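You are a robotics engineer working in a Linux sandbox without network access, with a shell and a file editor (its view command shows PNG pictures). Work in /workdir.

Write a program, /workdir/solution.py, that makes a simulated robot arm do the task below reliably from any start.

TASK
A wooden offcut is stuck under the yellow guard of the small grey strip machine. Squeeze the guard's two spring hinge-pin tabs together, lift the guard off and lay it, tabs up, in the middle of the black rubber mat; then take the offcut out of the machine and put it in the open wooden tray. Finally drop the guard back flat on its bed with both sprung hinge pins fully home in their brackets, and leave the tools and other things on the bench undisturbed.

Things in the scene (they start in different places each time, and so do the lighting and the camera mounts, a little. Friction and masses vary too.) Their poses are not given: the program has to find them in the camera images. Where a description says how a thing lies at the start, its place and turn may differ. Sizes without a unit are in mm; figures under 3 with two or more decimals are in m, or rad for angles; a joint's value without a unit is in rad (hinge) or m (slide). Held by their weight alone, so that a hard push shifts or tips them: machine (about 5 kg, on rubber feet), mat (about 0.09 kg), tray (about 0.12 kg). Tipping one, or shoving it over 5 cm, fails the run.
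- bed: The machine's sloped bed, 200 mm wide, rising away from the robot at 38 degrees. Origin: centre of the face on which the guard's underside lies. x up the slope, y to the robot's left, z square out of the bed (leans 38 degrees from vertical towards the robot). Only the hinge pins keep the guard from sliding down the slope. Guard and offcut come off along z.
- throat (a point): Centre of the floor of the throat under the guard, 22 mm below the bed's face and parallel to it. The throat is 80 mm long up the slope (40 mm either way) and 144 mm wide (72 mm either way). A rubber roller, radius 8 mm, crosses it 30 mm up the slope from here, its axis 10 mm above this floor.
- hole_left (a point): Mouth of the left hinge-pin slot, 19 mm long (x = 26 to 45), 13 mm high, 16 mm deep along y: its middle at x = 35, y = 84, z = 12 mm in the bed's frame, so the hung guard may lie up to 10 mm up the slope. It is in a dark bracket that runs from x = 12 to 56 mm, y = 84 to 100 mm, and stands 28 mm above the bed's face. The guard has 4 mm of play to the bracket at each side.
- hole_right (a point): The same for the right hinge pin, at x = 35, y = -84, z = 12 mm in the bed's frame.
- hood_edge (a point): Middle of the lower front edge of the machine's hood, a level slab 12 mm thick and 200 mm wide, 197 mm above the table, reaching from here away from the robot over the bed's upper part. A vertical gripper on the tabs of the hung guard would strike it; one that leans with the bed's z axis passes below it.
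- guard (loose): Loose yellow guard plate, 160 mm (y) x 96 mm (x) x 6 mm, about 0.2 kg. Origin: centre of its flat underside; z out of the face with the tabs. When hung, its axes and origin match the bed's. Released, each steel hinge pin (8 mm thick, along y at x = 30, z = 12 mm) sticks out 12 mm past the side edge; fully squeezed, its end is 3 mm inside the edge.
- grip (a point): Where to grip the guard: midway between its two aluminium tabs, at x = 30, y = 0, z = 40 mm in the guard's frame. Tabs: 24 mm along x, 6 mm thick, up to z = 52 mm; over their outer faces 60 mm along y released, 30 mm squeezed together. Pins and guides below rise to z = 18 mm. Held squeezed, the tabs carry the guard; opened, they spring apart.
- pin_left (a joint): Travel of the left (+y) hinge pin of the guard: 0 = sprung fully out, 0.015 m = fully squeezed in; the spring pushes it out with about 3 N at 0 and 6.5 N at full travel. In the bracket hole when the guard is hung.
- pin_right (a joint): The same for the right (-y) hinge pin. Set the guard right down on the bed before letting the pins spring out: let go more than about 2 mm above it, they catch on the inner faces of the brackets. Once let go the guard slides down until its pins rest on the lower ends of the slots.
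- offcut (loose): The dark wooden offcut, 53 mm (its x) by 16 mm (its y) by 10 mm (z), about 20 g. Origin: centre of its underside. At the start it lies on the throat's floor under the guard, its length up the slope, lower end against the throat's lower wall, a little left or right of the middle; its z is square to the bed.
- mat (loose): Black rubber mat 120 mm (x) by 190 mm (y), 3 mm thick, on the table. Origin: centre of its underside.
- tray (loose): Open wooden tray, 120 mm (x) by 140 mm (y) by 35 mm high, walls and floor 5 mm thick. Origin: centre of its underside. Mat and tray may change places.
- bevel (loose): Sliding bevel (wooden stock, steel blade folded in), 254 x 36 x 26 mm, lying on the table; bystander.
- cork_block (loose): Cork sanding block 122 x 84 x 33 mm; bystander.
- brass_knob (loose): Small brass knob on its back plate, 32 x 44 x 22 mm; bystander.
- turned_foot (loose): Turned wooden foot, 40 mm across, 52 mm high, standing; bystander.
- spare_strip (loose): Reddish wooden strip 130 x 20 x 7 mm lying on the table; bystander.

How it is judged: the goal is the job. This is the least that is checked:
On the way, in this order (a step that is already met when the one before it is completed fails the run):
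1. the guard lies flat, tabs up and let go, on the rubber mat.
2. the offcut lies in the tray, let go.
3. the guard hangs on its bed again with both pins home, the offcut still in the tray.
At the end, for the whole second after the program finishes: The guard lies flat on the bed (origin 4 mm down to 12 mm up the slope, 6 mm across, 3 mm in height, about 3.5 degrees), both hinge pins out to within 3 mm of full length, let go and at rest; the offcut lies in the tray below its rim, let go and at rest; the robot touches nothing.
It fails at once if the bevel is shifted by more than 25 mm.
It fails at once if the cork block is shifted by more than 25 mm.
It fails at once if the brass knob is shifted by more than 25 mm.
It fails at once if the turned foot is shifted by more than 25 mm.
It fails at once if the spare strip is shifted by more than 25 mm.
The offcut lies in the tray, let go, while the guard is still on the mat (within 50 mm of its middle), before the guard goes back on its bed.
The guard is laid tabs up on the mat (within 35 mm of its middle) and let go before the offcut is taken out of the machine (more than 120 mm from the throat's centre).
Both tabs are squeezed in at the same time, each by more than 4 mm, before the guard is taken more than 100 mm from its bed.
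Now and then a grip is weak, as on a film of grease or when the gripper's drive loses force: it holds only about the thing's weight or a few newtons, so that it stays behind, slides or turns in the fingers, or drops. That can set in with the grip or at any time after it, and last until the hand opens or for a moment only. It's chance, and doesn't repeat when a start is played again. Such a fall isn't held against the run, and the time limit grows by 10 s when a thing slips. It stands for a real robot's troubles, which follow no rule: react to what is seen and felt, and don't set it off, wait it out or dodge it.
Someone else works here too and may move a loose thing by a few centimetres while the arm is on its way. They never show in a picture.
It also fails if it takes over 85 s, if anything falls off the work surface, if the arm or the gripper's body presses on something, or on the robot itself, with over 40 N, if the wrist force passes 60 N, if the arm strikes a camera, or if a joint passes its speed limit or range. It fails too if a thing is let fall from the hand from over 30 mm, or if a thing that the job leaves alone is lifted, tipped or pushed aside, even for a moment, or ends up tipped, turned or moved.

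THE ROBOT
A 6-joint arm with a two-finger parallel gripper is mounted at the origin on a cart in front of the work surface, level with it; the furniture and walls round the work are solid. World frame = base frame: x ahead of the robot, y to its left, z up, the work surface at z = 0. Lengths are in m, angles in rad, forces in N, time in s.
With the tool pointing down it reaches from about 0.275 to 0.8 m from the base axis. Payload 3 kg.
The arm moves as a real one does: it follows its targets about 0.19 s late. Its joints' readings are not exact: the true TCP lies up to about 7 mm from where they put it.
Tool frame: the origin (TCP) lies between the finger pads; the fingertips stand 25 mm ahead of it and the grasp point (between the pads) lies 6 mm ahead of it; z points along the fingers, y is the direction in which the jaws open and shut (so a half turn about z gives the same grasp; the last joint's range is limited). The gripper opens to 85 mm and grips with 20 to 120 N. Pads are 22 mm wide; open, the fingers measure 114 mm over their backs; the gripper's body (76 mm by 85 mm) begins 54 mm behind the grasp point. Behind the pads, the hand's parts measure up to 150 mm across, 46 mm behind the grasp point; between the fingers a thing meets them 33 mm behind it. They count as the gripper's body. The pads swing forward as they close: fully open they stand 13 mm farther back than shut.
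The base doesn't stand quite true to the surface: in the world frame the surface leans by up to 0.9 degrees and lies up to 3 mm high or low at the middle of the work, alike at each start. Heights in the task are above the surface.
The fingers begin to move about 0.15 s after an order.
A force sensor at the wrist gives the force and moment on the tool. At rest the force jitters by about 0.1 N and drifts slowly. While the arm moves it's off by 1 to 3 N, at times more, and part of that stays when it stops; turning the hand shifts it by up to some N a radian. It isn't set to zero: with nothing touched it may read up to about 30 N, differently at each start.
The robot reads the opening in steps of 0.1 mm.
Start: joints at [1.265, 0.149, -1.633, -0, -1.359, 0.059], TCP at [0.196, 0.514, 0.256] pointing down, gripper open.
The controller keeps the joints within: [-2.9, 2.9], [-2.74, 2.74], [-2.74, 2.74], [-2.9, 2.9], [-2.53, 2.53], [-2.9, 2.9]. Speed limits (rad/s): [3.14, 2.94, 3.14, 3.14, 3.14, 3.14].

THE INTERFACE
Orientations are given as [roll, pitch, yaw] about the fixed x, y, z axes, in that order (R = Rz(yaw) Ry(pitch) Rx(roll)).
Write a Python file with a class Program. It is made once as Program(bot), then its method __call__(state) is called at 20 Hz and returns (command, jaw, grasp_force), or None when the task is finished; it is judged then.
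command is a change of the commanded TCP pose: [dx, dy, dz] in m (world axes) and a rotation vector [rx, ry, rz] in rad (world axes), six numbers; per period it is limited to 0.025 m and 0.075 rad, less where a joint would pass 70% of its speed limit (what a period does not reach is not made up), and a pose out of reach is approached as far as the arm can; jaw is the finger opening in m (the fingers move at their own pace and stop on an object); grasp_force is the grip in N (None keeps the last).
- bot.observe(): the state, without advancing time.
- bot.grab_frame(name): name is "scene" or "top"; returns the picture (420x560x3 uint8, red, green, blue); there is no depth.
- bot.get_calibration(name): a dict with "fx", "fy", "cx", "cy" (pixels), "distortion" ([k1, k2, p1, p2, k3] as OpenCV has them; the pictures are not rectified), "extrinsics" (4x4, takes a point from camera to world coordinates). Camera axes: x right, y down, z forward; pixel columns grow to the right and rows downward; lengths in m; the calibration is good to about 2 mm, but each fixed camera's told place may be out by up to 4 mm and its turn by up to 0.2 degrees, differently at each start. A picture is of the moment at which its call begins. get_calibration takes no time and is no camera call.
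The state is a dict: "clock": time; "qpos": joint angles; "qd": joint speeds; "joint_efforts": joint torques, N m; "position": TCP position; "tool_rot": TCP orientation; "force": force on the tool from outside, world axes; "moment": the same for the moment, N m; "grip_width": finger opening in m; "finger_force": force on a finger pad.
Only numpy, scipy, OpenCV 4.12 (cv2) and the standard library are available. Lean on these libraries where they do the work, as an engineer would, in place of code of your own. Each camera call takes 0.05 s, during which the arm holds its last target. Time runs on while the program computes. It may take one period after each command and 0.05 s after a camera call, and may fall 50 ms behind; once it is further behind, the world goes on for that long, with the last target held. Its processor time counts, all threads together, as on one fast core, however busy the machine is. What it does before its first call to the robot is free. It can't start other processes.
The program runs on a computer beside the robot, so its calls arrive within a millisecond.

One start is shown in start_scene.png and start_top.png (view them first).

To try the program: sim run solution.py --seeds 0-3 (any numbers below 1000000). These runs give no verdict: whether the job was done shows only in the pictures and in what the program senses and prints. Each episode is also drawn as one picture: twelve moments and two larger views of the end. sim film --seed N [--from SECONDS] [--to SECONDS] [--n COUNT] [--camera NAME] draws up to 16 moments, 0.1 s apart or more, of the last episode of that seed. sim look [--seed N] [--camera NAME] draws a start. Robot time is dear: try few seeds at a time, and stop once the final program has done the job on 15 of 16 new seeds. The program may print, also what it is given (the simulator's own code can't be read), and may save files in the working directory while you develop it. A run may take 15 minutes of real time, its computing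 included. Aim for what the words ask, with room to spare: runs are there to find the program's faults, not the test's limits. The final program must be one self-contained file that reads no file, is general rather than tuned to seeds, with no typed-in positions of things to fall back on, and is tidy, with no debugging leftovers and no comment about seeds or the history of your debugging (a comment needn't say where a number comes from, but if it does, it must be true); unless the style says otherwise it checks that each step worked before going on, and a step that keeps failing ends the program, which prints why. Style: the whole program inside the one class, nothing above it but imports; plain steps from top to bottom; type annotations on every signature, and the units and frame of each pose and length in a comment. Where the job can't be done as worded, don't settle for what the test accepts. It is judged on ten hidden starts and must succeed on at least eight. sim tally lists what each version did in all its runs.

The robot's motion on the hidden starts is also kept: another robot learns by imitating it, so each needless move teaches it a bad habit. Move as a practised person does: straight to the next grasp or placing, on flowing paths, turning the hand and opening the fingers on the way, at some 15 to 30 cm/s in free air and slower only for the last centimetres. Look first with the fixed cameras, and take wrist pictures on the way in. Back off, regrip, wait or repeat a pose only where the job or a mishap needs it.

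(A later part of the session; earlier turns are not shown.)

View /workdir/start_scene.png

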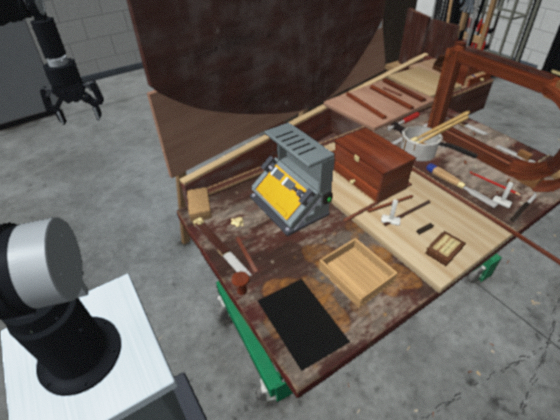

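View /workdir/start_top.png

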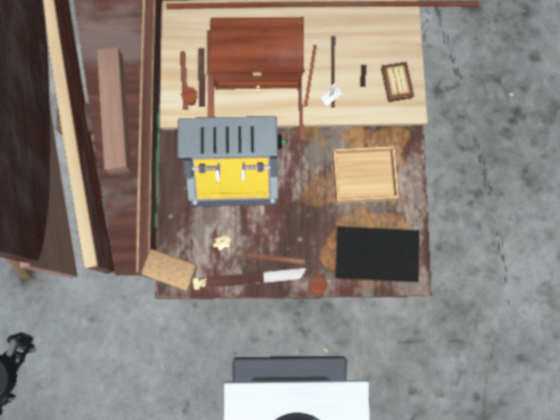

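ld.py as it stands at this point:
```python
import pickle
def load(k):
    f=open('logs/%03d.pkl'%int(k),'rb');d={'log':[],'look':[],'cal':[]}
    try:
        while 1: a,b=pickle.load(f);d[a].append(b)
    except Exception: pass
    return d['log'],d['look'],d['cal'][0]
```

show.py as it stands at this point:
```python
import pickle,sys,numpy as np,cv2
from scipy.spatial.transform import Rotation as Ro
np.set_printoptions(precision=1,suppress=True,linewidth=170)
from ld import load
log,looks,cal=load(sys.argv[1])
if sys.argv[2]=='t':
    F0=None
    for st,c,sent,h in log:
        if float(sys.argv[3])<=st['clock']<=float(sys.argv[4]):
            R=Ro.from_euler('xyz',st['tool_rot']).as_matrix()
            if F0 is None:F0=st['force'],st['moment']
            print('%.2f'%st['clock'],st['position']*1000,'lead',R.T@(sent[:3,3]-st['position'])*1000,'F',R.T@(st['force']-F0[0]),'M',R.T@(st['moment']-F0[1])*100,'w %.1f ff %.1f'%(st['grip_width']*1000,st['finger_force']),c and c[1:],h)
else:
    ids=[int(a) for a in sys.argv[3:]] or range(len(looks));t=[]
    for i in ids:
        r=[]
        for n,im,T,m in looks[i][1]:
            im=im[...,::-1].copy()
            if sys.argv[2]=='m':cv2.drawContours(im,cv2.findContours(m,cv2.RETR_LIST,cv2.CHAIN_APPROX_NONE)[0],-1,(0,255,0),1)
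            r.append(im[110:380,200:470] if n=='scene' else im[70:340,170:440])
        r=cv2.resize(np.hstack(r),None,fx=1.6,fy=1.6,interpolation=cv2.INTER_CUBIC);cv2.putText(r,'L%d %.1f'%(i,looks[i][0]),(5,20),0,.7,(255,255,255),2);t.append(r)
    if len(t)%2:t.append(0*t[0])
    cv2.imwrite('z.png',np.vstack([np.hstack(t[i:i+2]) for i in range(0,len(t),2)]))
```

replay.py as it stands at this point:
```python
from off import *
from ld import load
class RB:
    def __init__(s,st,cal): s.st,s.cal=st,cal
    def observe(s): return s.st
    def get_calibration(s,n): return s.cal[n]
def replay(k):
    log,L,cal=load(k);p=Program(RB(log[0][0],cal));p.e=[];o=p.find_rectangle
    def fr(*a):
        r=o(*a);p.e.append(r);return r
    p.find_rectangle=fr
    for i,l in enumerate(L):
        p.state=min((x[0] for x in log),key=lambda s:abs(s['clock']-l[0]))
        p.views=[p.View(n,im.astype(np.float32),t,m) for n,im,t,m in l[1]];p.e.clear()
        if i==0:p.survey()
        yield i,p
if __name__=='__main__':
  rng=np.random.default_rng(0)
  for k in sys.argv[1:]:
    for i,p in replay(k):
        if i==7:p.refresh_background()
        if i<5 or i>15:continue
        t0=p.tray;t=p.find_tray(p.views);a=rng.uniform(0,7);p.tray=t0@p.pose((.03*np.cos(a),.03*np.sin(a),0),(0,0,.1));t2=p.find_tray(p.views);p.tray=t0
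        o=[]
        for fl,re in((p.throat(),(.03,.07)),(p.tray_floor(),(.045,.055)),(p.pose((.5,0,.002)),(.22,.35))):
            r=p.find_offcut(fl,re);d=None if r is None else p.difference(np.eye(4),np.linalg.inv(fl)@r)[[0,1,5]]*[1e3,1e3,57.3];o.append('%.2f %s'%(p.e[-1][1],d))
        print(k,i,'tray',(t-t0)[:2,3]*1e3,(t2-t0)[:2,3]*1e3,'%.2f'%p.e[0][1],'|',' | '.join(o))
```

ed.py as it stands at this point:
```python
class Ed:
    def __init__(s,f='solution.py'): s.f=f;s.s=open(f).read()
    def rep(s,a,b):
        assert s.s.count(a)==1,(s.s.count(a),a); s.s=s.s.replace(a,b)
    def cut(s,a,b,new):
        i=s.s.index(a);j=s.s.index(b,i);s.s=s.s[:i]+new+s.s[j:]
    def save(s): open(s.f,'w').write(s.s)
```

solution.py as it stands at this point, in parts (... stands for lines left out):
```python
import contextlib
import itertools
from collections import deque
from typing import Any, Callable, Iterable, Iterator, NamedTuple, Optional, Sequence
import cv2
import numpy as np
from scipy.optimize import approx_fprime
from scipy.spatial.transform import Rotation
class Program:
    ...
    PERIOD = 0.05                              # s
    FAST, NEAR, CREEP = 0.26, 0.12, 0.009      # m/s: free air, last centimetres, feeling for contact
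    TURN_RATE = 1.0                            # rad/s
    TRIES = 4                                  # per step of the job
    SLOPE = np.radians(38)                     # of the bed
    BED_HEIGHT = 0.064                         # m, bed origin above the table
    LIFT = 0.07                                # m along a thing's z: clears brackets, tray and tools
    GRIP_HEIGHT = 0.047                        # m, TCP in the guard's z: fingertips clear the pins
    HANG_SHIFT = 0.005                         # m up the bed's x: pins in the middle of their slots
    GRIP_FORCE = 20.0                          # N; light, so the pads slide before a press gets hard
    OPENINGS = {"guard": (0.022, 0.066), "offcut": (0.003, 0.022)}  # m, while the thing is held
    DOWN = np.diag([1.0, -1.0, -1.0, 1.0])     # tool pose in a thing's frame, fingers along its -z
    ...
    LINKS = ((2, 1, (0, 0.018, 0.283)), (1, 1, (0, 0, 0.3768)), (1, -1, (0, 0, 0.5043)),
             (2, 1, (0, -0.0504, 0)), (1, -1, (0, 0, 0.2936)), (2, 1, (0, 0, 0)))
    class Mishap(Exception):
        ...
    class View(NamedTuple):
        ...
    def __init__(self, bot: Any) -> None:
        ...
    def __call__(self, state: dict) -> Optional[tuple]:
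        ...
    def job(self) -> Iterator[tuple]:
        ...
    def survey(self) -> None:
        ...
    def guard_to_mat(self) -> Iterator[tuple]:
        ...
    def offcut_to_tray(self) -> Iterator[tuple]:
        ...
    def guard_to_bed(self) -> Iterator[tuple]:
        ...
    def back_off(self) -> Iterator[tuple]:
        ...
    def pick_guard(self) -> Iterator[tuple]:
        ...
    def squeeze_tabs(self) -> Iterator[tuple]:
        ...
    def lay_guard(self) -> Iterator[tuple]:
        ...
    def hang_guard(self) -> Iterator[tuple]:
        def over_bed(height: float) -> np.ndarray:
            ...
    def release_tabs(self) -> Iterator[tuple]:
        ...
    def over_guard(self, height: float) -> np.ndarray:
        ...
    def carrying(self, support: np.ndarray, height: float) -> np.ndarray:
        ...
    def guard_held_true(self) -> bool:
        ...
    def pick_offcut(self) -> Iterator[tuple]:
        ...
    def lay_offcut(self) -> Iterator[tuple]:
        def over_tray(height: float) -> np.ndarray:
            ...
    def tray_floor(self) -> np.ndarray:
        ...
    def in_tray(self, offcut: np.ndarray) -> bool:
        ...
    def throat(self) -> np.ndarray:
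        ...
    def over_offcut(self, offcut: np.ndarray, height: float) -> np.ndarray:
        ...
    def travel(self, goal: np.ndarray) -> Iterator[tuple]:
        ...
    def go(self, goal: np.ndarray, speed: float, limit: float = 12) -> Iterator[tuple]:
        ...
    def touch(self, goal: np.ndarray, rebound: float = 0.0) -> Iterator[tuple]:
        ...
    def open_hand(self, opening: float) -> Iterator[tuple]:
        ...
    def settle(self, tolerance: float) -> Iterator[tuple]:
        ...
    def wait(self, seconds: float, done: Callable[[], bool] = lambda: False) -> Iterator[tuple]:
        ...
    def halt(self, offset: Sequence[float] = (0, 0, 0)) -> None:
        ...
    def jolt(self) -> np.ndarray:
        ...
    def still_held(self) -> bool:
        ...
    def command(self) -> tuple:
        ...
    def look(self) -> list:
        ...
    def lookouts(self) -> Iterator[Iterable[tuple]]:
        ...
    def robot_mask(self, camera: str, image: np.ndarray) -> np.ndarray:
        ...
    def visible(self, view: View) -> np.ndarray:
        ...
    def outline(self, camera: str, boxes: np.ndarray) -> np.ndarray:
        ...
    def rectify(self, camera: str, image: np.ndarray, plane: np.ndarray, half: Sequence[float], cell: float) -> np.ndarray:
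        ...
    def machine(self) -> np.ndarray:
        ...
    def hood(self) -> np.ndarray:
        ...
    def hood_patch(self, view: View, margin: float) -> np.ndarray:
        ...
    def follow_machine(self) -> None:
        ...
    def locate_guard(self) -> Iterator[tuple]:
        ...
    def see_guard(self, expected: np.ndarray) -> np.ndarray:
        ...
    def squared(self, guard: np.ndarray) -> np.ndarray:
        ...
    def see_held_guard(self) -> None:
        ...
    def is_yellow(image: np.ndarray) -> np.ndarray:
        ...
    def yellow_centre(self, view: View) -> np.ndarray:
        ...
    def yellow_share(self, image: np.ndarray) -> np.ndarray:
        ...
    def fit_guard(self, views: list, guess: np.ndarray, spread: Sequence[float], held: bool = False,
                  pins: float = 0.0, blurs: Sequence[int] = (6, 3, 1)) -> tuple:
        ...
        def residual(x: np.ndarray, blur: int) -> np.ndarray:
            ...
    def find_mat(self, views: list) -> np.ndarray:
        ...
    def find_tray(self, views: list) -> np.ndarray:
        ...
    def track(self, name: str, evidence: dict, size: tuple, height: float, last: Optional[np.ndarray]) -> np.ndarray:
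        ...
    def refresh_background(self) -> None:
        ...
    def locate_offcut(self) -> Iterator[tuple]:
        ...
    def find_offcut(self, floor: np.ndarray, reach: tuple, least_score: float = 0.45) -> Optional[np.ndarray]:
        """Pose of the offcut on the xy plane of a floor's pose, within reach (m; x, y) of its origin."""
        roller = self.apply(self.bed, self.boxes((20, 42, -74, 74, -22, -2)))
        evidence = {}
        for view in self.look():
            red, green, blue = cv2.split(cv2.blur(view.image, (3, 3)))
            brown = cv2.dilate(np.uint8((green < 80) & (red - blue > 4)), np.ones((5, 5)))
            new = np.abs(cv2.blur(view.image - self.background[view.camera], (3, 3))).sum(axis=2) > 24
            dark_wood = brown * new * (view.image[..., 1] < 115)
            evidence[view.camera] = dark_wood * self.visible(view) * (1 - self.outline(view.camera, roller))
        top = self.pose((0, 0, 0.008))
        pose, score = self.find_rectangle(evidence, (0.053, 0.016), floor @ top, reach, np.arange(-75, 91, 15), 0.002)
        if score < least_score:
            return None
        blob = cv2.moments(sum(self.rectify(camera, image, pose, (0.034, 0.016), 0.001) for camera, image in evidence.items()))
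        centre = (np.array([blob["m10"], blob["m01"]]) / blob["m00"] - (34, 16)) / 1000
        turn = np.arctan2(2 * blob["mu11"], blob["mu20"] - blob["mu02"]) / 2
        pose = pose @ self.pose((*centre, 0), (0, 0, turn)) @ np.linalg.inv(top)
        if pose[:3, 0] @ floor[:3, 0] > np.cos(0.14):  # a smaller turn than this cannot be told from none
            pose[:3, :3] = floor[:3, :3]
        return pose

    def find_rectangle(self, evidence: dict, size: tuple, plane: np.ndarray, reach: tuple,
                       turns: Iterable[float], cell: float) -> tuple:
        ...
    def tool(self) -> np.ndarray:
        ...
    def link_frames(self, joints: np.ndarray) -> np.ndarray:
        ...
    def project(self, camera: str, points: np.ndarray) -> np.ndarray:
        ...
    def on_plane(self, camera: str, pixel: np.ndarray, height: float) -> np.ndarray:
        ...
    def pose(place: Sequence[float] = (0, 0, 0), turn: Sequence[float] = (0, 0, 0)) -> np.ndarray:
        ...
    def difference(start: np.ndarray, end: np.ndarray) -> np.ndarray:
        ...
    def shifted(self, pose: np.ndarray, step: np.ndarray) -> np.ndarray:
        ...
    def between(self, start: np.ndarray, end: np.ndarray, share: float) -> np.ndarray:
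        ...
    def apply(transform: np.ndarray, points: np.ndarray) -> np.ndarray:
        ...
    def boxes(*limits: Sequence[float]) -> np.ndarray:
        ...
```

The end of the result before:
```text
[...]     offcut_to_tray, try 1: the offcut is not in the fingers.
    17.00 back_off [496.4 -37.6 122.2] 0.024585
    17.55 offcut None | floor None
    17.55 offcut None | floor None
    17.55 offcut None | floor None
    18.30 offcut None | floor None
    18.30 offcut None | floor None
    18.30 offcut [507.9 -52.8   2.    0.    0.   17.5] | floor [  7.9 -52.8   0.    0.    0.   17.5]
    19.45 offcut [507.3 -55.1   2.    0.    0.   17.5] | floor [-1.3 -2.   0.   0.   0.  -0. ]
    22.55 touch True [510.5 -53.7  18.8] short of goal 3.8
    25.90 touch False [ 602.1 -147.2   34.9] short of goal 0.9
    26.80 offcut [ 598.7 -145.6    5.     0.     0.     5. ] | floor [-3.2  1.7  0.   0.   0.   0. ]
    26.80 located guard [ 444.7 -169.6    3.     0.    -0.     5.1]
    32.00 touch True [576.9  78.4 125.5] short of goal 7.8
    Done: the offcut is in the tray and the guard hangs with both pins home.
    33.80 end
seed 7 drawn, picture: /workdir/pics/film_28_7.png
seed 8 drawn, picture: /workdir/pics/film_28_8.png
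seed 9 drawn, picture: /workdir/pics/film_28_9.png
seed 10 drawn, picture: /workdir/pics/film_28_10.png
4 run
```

```bash
cd /workdir; python3 -c "
from ld import load
for k in (14,12): print([(i,round(l[0],1)) for i,l in enumerate(load(k)[1])])"; python3 show.py 14 m 9 10 11 12 13 14 16 17; cp z.png z1.png; python3 show.py 12 m 12 13 14 15
```

View /workdir/z1.png

View /workdir/z.png

```text
[(0, 0.1), (1, 2.7), (2, 4.0), (3, 5.7), (4, 6.0), (5, 7.8), (6, 8.9), (7, 10.3), (8, 10.6), (9, 14.3), (10, 14.9), (11, 15.9), (12, 17.0), (13, 21.5), (14, 21.9), (15, 24.5), (16, 25.1), (17, 26.5), (18, 27.8), (19, 29.1), (20, 30.4)]
[(0, 0.1), (1, 2.7), (2, 4.0), (3, 5.2), (4, 6.2), (5, 7.5), (6, 8.7), (7, 9.1), (8, 10.5), (9, 11.6), (10, 12.5), (11, 12.8), (12, 16.0), (13, 17.0), (14, 18.1), (15, 19.2), (16, 20.3), (17, 21.3), (18, 22.4)]
```

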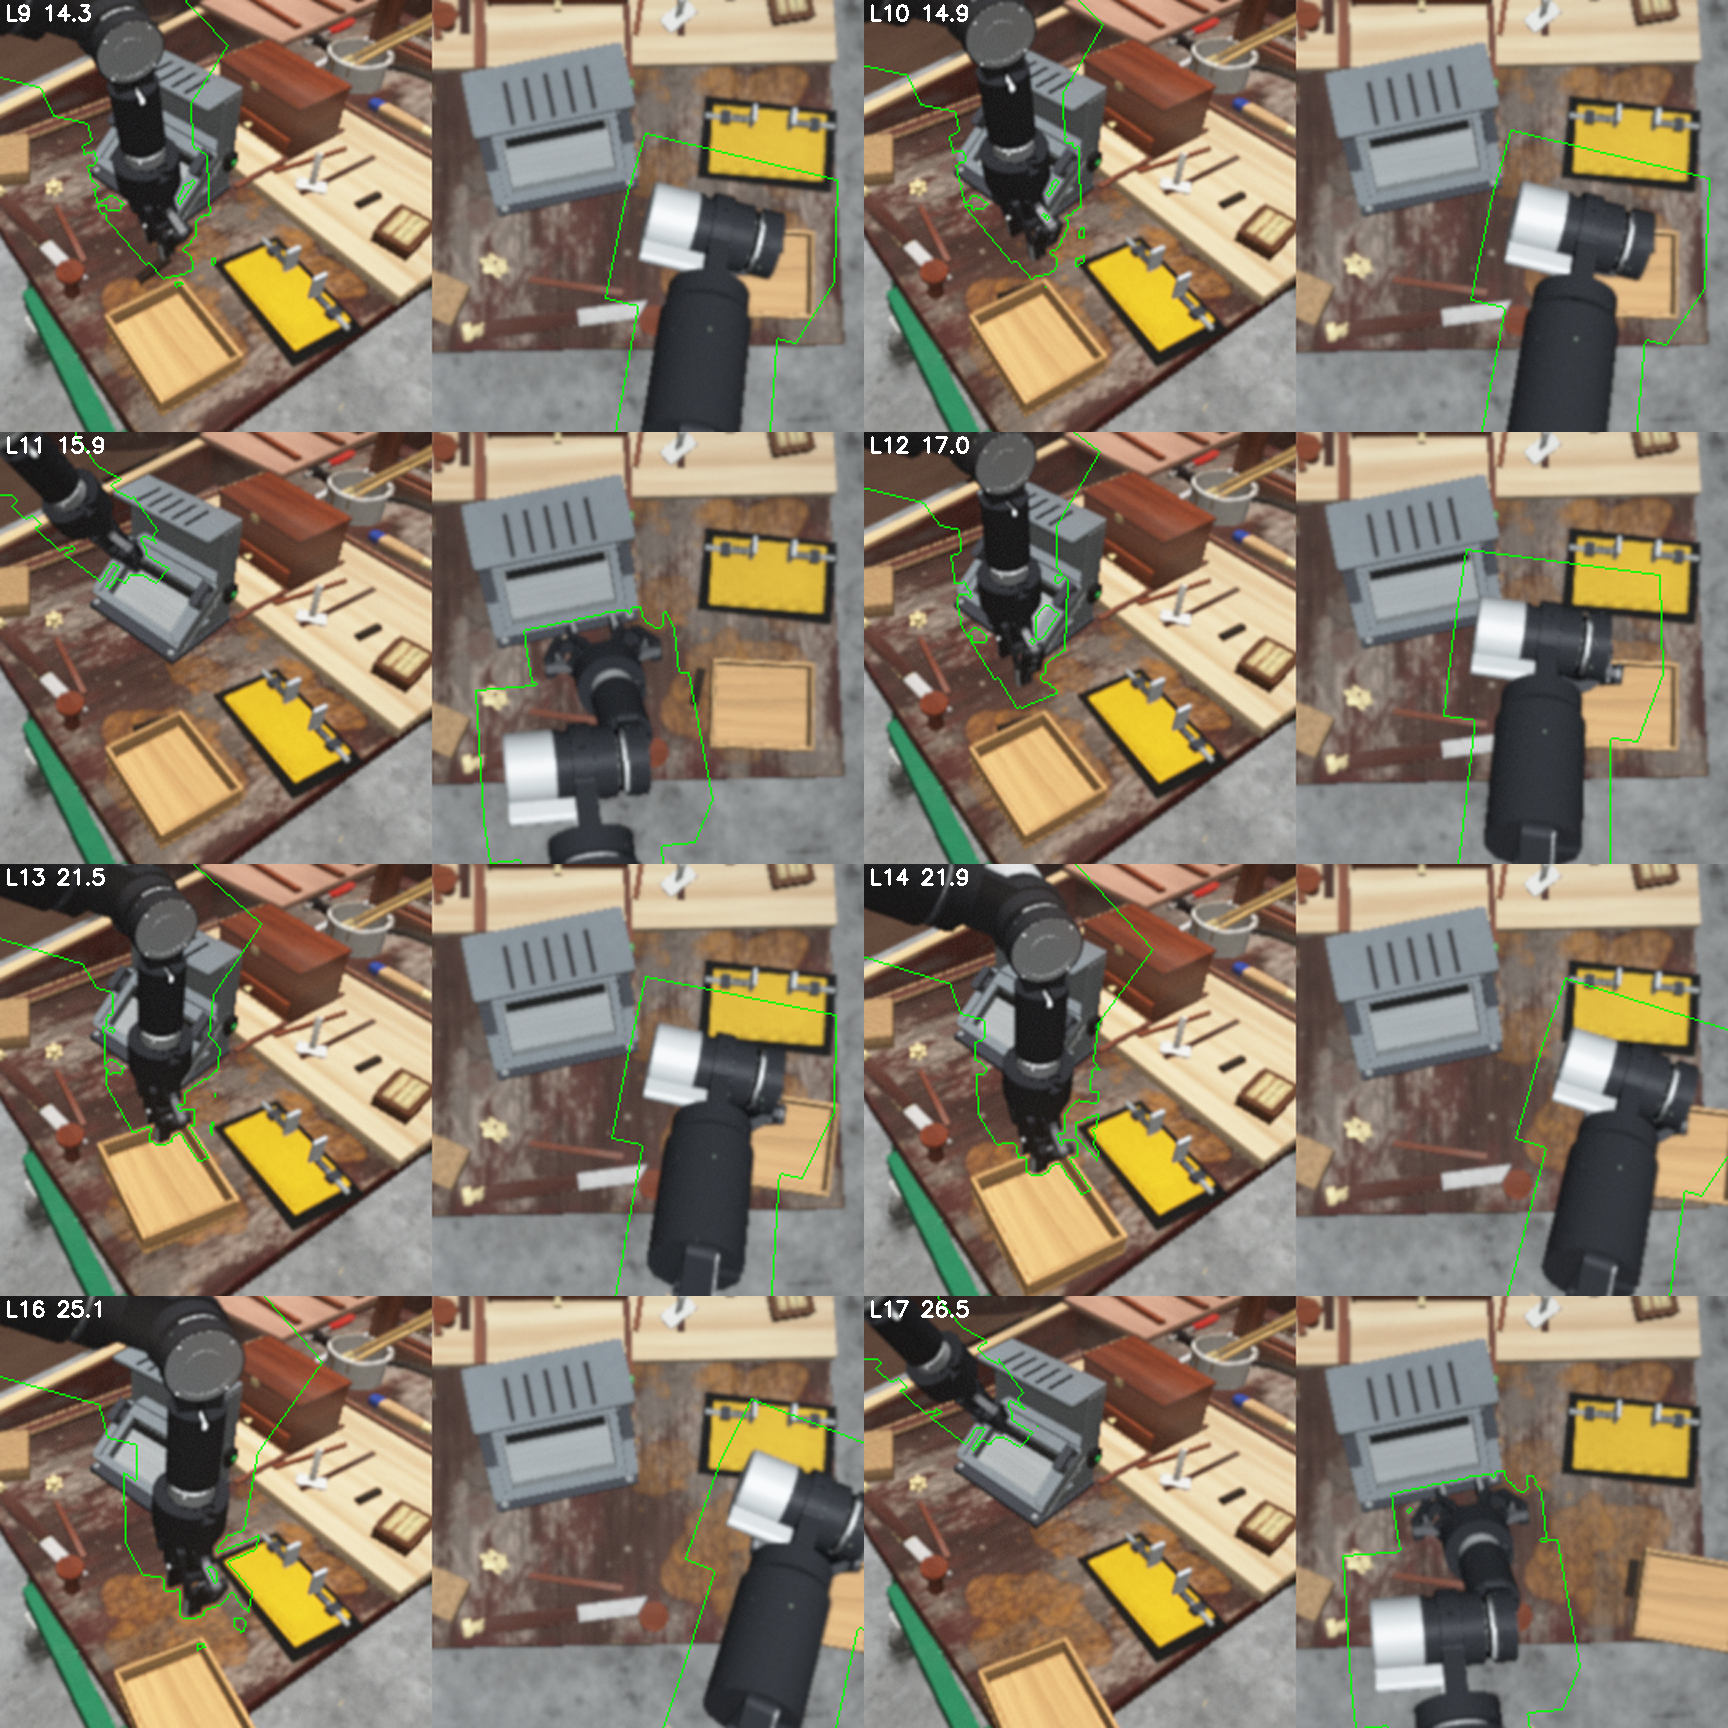

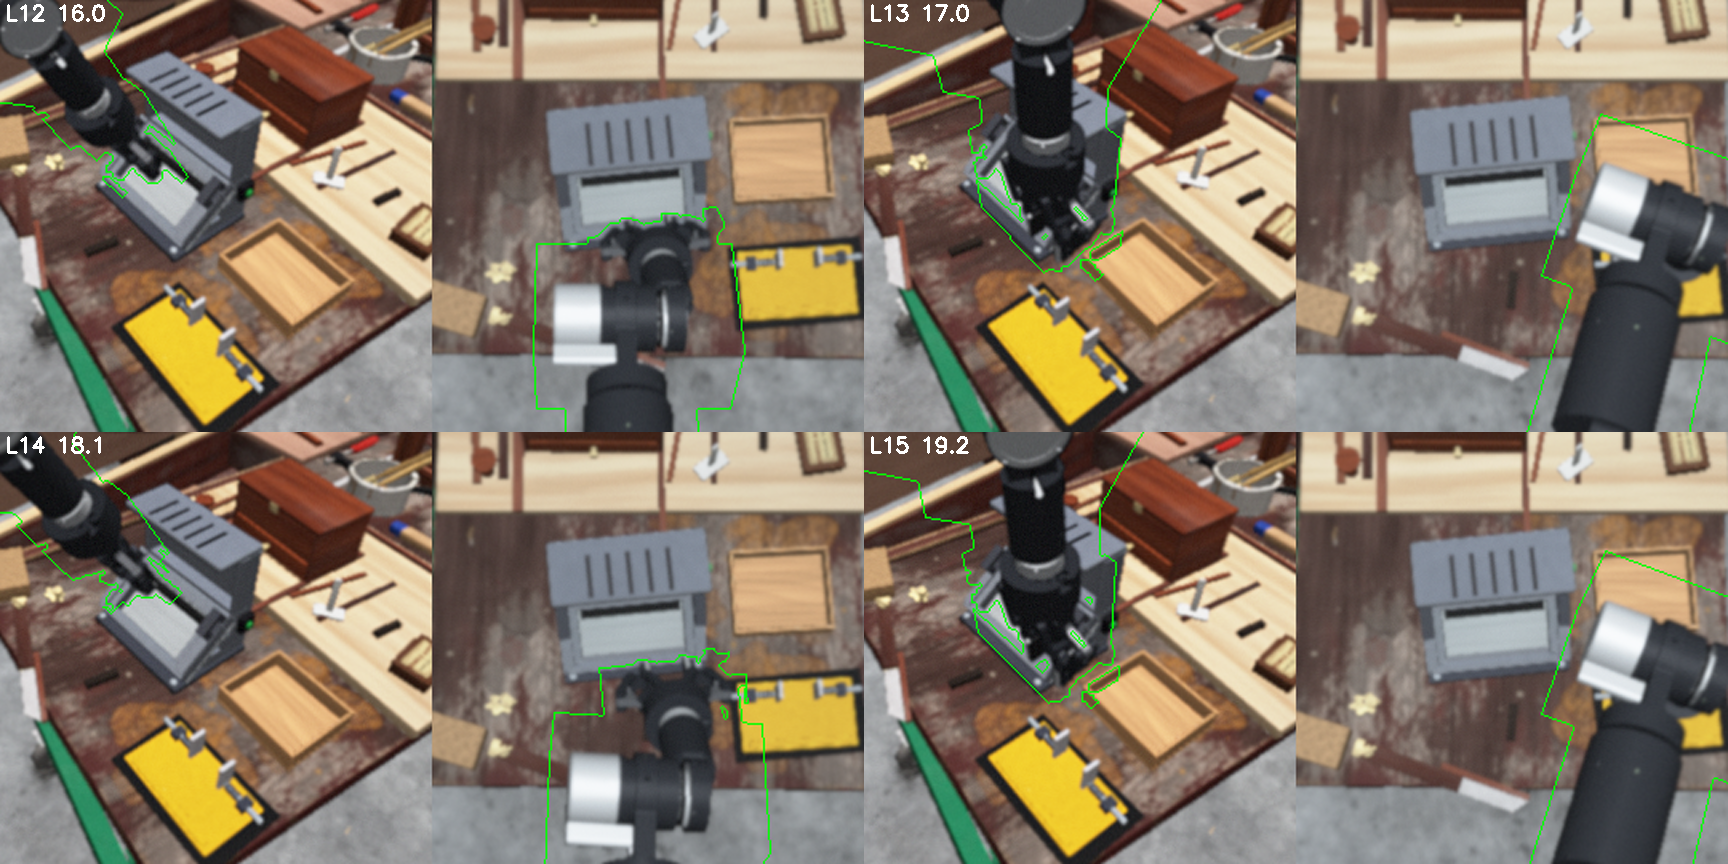

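```bash
cd /workdir; cat > t3.py <<'E'
from replay import *
for k,bg,ids in((12,10,range(11,17)),(14,7,range(8,13)),(13,None,None)):
    if bg is None:
        L=load(k)[1];bg=[i for i,l in enumerate(L) if 13.3<l[0]<13.6][0];ids=range(bg+1,bg+6)
    for i,p in replay(k):
        if i==bg:p.refresh_background()
        if i in ids:
            r=p.find_offcut(p.pose((.5,0,.002)),(.22,.35),0.01);print(k,i,fmt(r),p.e[-1][1])
            if (k,i)==(12,13):
                for v in p.views:
                    x,y=p.project(v.camera,r[:3,3]+[0,0,.008]).astype(int)
                    print(v.image[y,x-6:x+7].T,p.background[v.camera][y,x-6:x+7].T,sep='\n')
for k in(7,10):
  for i,p in replay(k):
    if i in(3,4,14):
        H=np.linalg.inv(p.pose((.032,0,.051))@p.DOWN)
        for a,dz in((0,0),(.6,0),(-.6,0),(.4,.015),(0,.02)):
            p.in_hand=p.pose((0,0,dz),(0,a,0))@H
            try:p.see_held_guard();print(k,i,a,dz,fmt(p.in_hand))
            except Exception as e:print(k,i,a,dz,e)
E
python3 t3.py; python3 show.py 14 t 19.4 21 | awk '{print $1,$(NF-6),$(NF-5),$(NF-3)}' | tr '\n' ';'
```

```text
12 11 [561.4   8.6   2.    0.    0.    0. ] 0.48606137876157407
12 12 [425.6  -6.2   2.    0.    0.    0. ] 0.5017224771005137
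12 13 [354.7  61.4   2.    0.    0.   72.5] 0.5294239842614462
[[126. 139. 155. 150. 137. 138. 145. 142. 121. 105.  90.  87.  91.]
 [109. 126. 144. 137. 112.  91.  84.  81.  73.  70.  64.  65.  66.]
 [100. 114. 131. 126. 100.  76.  66.  65.  61.  62.  60.  58.  60.]]
[[128. 143. 154. 151. 141. 141. 146. 142. 123. 102.  90.  90.  92.]
 [108. 126. 142. 137. 117.  95.  84.  80.  73.  69.  65.  66.  68.]
 [100. 116. 129. 125. 104.  80.  70.  64.  59.  58.  58.  59.  61.]]
[[124. 129. 131. 134. 133. 132. 129. 123. 119. 113. 108.  99.  95.]
 [ 81.  84.  86.  88.  85.  87.  85.  84.  81.  78.  76.  73.  71.]
 [ 69.  70.  72.  74.  73.  73.  74.  71.  72.  69.  68.  66.  65.]]
[[81. 85. 85. 85. 85. 84. 87. 85. 86. 82. 80. 80. 82.]
 [63. 66. 68. 66. 66. 68. 68. 68. 68. 64. 63. 63. 64.]
 [60. 63. 64. 62. 62. 64. 64. 63. 63. 60. 58. 59. 59.]]
12 14 [426.   -6.2   2.    0.    0.    0. ] 0.39142975983796297
12 15 [354.8  61.6   2.    0.    0.   72.3] 0.5235146455986556
12 16 [425.6  -6.1   2.    0.    0.    0. ] 0.3751356336805556
14 8 [596.1  95.7   2.    0.    0.  -30.2] 0.4923370215311005
14 9 [469.8 -80.7   2.    0.    0.   19.4] 0.47123572244598533
14 10 [ 453.2 -103.9    2.     0.     0.     0. ] 0.5336868144847728
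14 11 [ 461.6 -108.4    2.     0.     0.   -10.4] 0.9993625694597271
14 12 [ 454.2 -104.     2.     0.     0.     0. ] 0.568693993796765
13 14 [598.2  77.3   2.    0.    0.   -9.9] 0.34900876613849763
13 15 [507.  -55.    2.    0.    0.   15.8] 0.651358017899061
13 16 [507.9 -52.8   2.    0.    0.   17.5] 1.118732577758216
13 17 [507.2 -55.1   2.    0.    0.   17.1] 0.5486126393779343
13 18 [450.7  23.3   2.    0.    0.    0. ] 0.19482421875
7 3 0 0 [-33.7  -0.1  49.3 180.    0.    0. ]
7 3 0.6 0 [-32.6  -1.5  52.1 180.    0.    0. ]
7 3 -0.6 0 [-35.3   2.7  43.6 180.    0.    0. ]
7 3 0.4 0.015 [-32.1  -2.9  54.5 180.    0.    0. ]
7 3 0 0.02 [-32.6  -2.6  54.1 180.    0.    0. ]
7 4 0 0 [-34.3  -0.2  49.7 180.    0.    0. ]
7 4 0.6 0 [-32.6  -2.   54.  180.    0.    0. ]
7 4 -0.6 0 [-36.7   2.6  43.1 180.    0.    0. ]
7 4 0.4 0.015 [-31.2  -3.7  58.  180.    0.    0. ]
7 4 0 0.02 [-32.9  -2.   54.1 180.    0.    0. ]
7 14 0 0 [-28.5  -2.1  53.2 180.    0.    0. ]
7 14 0.6 0 [-28.   -2.3  53.3 180.    0.    0. ]
7 14 -0.6 0 [-29.   -2.   51.4 180.    0.    0. ]
7 14 0.4 0.015 [-28.4  -2.6  55.2 180.    0.    0. ]
7 14 0 0.02 [-29.2  -2.7  55.4 180.    0.    0. ]
10 3 0 0 [-32.2   0.8  49.8 180.    0.    0. ]
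10 3 0.6 0 [ -28.1   -1.9   56.  -180.     5.3    0. ]
10 3 -0.6 0 [-36.    3.4  43.4 180.    0.    0. ]
10 3 0.4 0.015 [ -27.8   -2.3   57.5 -180.     4.1    0. ]
10 3 0 0.02 [-30.4  -0.6  53.5 180.    0.    0. ]
10 4 0 0 [-33.9   0.5  48.4 180.    0.    0. ]
10 4 0.6 0 [ -28.    -1.    54.4 -180.     5.2    0. ]
10 4 -0.6 0 [-36.    0.8  45.8 180.    0.    0. ]
10 4 0.4 0.015 [-31.3  -0.1  51.2 180.    0.    0. ]
10 4 0 0.02 [-32.8   0.4  49.8 180.    0.    0. ]
10 14 0 0 [-28.1  -1.7  58.6 180.    0.    0. ]
10 14 0.6 0 [-27.4  -1.8  58.8 180.    0.    0. ]
10 14 -0.6 0 [-28.5  -1.5  57.1 180.   -4.1   0. ]
10 14 0.4 0.015 [-28.   -1.9  59.9 180.    0.    0. ]
10 14 0 0.02 [-28.3  -1.9  59.3 180.    0.    0. ]
19.42 w 31.0 3.9;19.47 w 31.0 9.8;19.52 w 31.0 10.0;19.57 w 31.0 10.0;19.62 w 31.0 10.0;19.67 w 31.0 10.0;19.72 w 31.0 10.0;19.77 w 31.0 10.0;19.82 w 25.2 18.3;19.87 w 20.0 24.7;19.92 w 19.7 21.9;19.97 w 19.7 21.9;20.02 w 19.7 21.9;20.07 w 19.7 21.9;20.12 w 19.7 21.9;20.17 w 19.7 21.9;20.22 w 19.7 21.9;20.27 w 19.7 21.9;20.32 w 19.7 21.9;20.37 w 19.7 21.9;20.42 w 19.7 21.9;20.47 w 19.7 21.9;20.52 w 19.7 21.9;20.57 w 19.7 21.9;20.62 w 19.7 21.9;20.67 w 19.7 21.9;20.72 w 19.7 21.9;20.77 w 19.7 21.9;20.82 w 19.7 21.9;20.87 w 19.7 21.8;20.92 w 18.2 22.0;20.97 w 17.0 32.3;
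```

```bash
cd /workdir; python3 - <<'E'
from ed import Ed
e=Ed()
e.cut("            red, green, blue = cv2.split(cv2.blur(view.image, (3, 3)))\n            brown","            evidence[view.camera] = dark_wood","""            red, green, blue = cv2.split(cv2.blur(view.image, (3, 3)))
            brown = cv2.dilate(np.uint8((green < 80) & (red - blue > 2)), np.ones((5, 5)))
            # Darker than before, and more so than its surroundings: that leaves out the arm's soft shadow.
            before = cv2.blur(self.background[view.camera][..., 0], (3, 3))
            darkening = np.uint8(np.clip(128 + 50 * np.log((before + 1) / (red + 1)), 0, 255))
            new = cv2.subtract(darkening, cv2.medianBlur(darkening, 25)) > 7
            dark_wood = brown * new * (view.image[..., 1] < 115)
""")
e.save()
E
sed -i '/^for k in(7,10)/,$d; /if (k,i)==(12,13)/,$d' t3.py; python3 t3.py; python3 replay.py 4 6 8 10| cut -d'|' -f2- | paste - - | cut -c1-200
```

```text
12 11 [561.4   8.6   2.    0.    0.    0. ] 0.48606137876157407
12 12 [425.4  -6.    2.    0.    0.    0. ] 0.5245677806712963
12 13 [421.9  -4.5   2.    0.    0.    0. ] 0.6237204516375506
12 14 [425.3  -6.1   2.    0.    0.    0. ] 0.540916089658384
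12 15 [421.7  -4.5   2.    0.    0.    0. ] 0.6342411041259766
12 16 [425.1  -6.1   2.    0.    0.    0. ] 0.5418927228009259
14 8 [596.1  95.7   2.    0.    0.  -30.2] 0.4923370215311005
14 9 [469.9 -80.5   2.    0.    0.   18.1] 0.4808191545842367
14 10 [ 452.8 -104.3    2.     0.     0.     0. ] 0.4894916373239437
14 11 [ 460.7 -108.4    2.     0.     0.   -11.4] 1.085446854712258
14 12 [ 453.  -104.4    2.     0.     0.     0. ] 0.533418574803312
13 14 [598.2  77.3   2.    0.    0.   -9.9] 0.34900876613849763
13 15 [506.7 -55.1   2.    0.    0.   15.6] 0.7778434932511737
13 16 [507.7 -52.9   2.    0.    0.   16.6] 1.1818790346244132
13 17 [507.2 -54.9   2.    0.    0.   16.5] 0.7235181924882629
13 18 [457.5  23.4   2.    0.    0.  -98.3] 0.1541434882198953
 1.30 [-1.7 -8.8  0. ] | 0.00 None | 1.23 [ 102.7 -262.2    0. ]	 1.30 [-1.7 -8.8  0. ] | 0.00 None | 1.23 [ 102.6 -262.     0. ]
 0.73 [ 9.8 -9.3  0. ] | 0.00 None | 0.55 [ 88.3 162.6  -8.1]	 0.75 [  8.2 -10.9   0. ] | 0.00 None | 0.51 [113.1 201.7  36.4]
 0.00 None | 0.00 None | 0.01 None	 0.00 None | 0.07 None | 0.16 None
 0.00 None | 0.83 [ -7.3 -15.3   0. ] | 0.80 [ -91.9 -215.4    0. ]	 0.00 None | 0.83 [ -7.2 -15.2   0. ] | 0.81 [ -91.9 -215.4    0. ]
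 0.00 None | 1.31 [ -8.9 -15.2   0. ] | 1.27 [ -93.8 -216.2    0. ]	 0.00 None | 1.44 [ -7.8 -14.9   0. ] | 1.40 [ -92.8 -215.9    0. ]
 0.00 None | 1.41 [ -7.6 -14.8   0. ] | 1.38 [ -92.6 -215.8    0. ]	 0.95 [-9.5  6.1 -0. ] | 0.00 None | 0.86 [-124.9 -241.4   96.6]
 1.15 [-8.3  5.9 -0. ] | 0.00 None | 0.84 [-124.8 -241.7   96.7]	 0.64 [ 2.1  7.  -0. ] | 0.00 None | 0.60 [ 39.3 195.5   0. ]
 0.95 [ 4.2  3.8 -0. ] | 0.00 None | 0.46 [ 62.7 231.1  47.2]	 0.00 None | 0.00 None | 0.22 None
 0.00 None | 0.17 None | 0.18 None	 0.00 None | 0.00 None | 0.00 None
 0.00 None | 0.00 None | 0.00 None	 0.00 None | 0.78 [ 0.1 -2.7  0. ] | 0.78 [105.9 -77.5   0. ]
 0.00 None | 0.63 [-3.9 -2.1  0. ] | 0.63 [101.7 -77.3   0. ]	 0.00 None | 0.64 [-3.5 -2.2  0. ] | 0.74 [-67.8 -86.2   0. ]
 0.69 [-1.7 -2.7 -0. ] | 0.00 None | 0.70 [ 57.5 164.6   0. ]	 0.77 [-5.4 -2.9 -0. ] | 0.00 None | 0.66 [ 55.2 165.9   0. ]
 0.71 [-2.  -2.8 -0. ] | 0.00 None | 0.70 [ 57.3 164.5   0. ]	 0.43 None | 0.00 None | 0.42 None
 0.00 None | 0.00 None | 0.18 None	 0.00 None | 0.14 None | 0.16 None
 0.00 None | 0.41 None | 0.42 None	 0.00 None | 0.79 [-3.1 -1.   0. ] | 0.74 [  91.6 -143.2   -8.5]
 0.00 None | 0.00 None | 0.00 None	 0.00 None | 0.00 None | 0.40 None
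 0.00 None | 1.33 [-2.7  0.5  0. ] | 1.39 [  91.7 -142.5   -9.5]	 1.36 [ -2.9 -16.    0. ] | 0.00 None | 0.54 [ 24.5 115.  -10.8]
 1.36 [ -2.9 -16.    0. ] | 0.00 None | 0.54 [ 24.5 115.  -10.8]	 0.73 [  0.9 -15.7   0. ] | 0.00 None | 0.66 [ 27.3 113.2   0. ]
 0.68 [ 12.6 -16.9  -9.8] | 0.00 None | 0.42 None	 0.00 None | 0.00 None | 0.03 None
 0.00 None | 0.20 None | 0.20 None	 0.00 None | 0.54 [-15.   -0.9   0. ] | 0.54 [ -34.8 -218.6    0. ]
 0.00 None | 0.88 [-4.5 -1.1  0. ] | 0.88 [ -24.2 -218.8    0. ]	 0.00 None | 1.30 [-6.  -1.1  0. ] | 1.30 [ -26.  -219.4    0. ]
 0.00 None | 1.53 [-5.5 -0.1  0. ] | 1.58 [ -25.6 -218.7    0. ]	 0.00 None | 1.53 [-5.5 -0.1  0. ] | 1.58 [ -25.6 -218.7    0. ]
```

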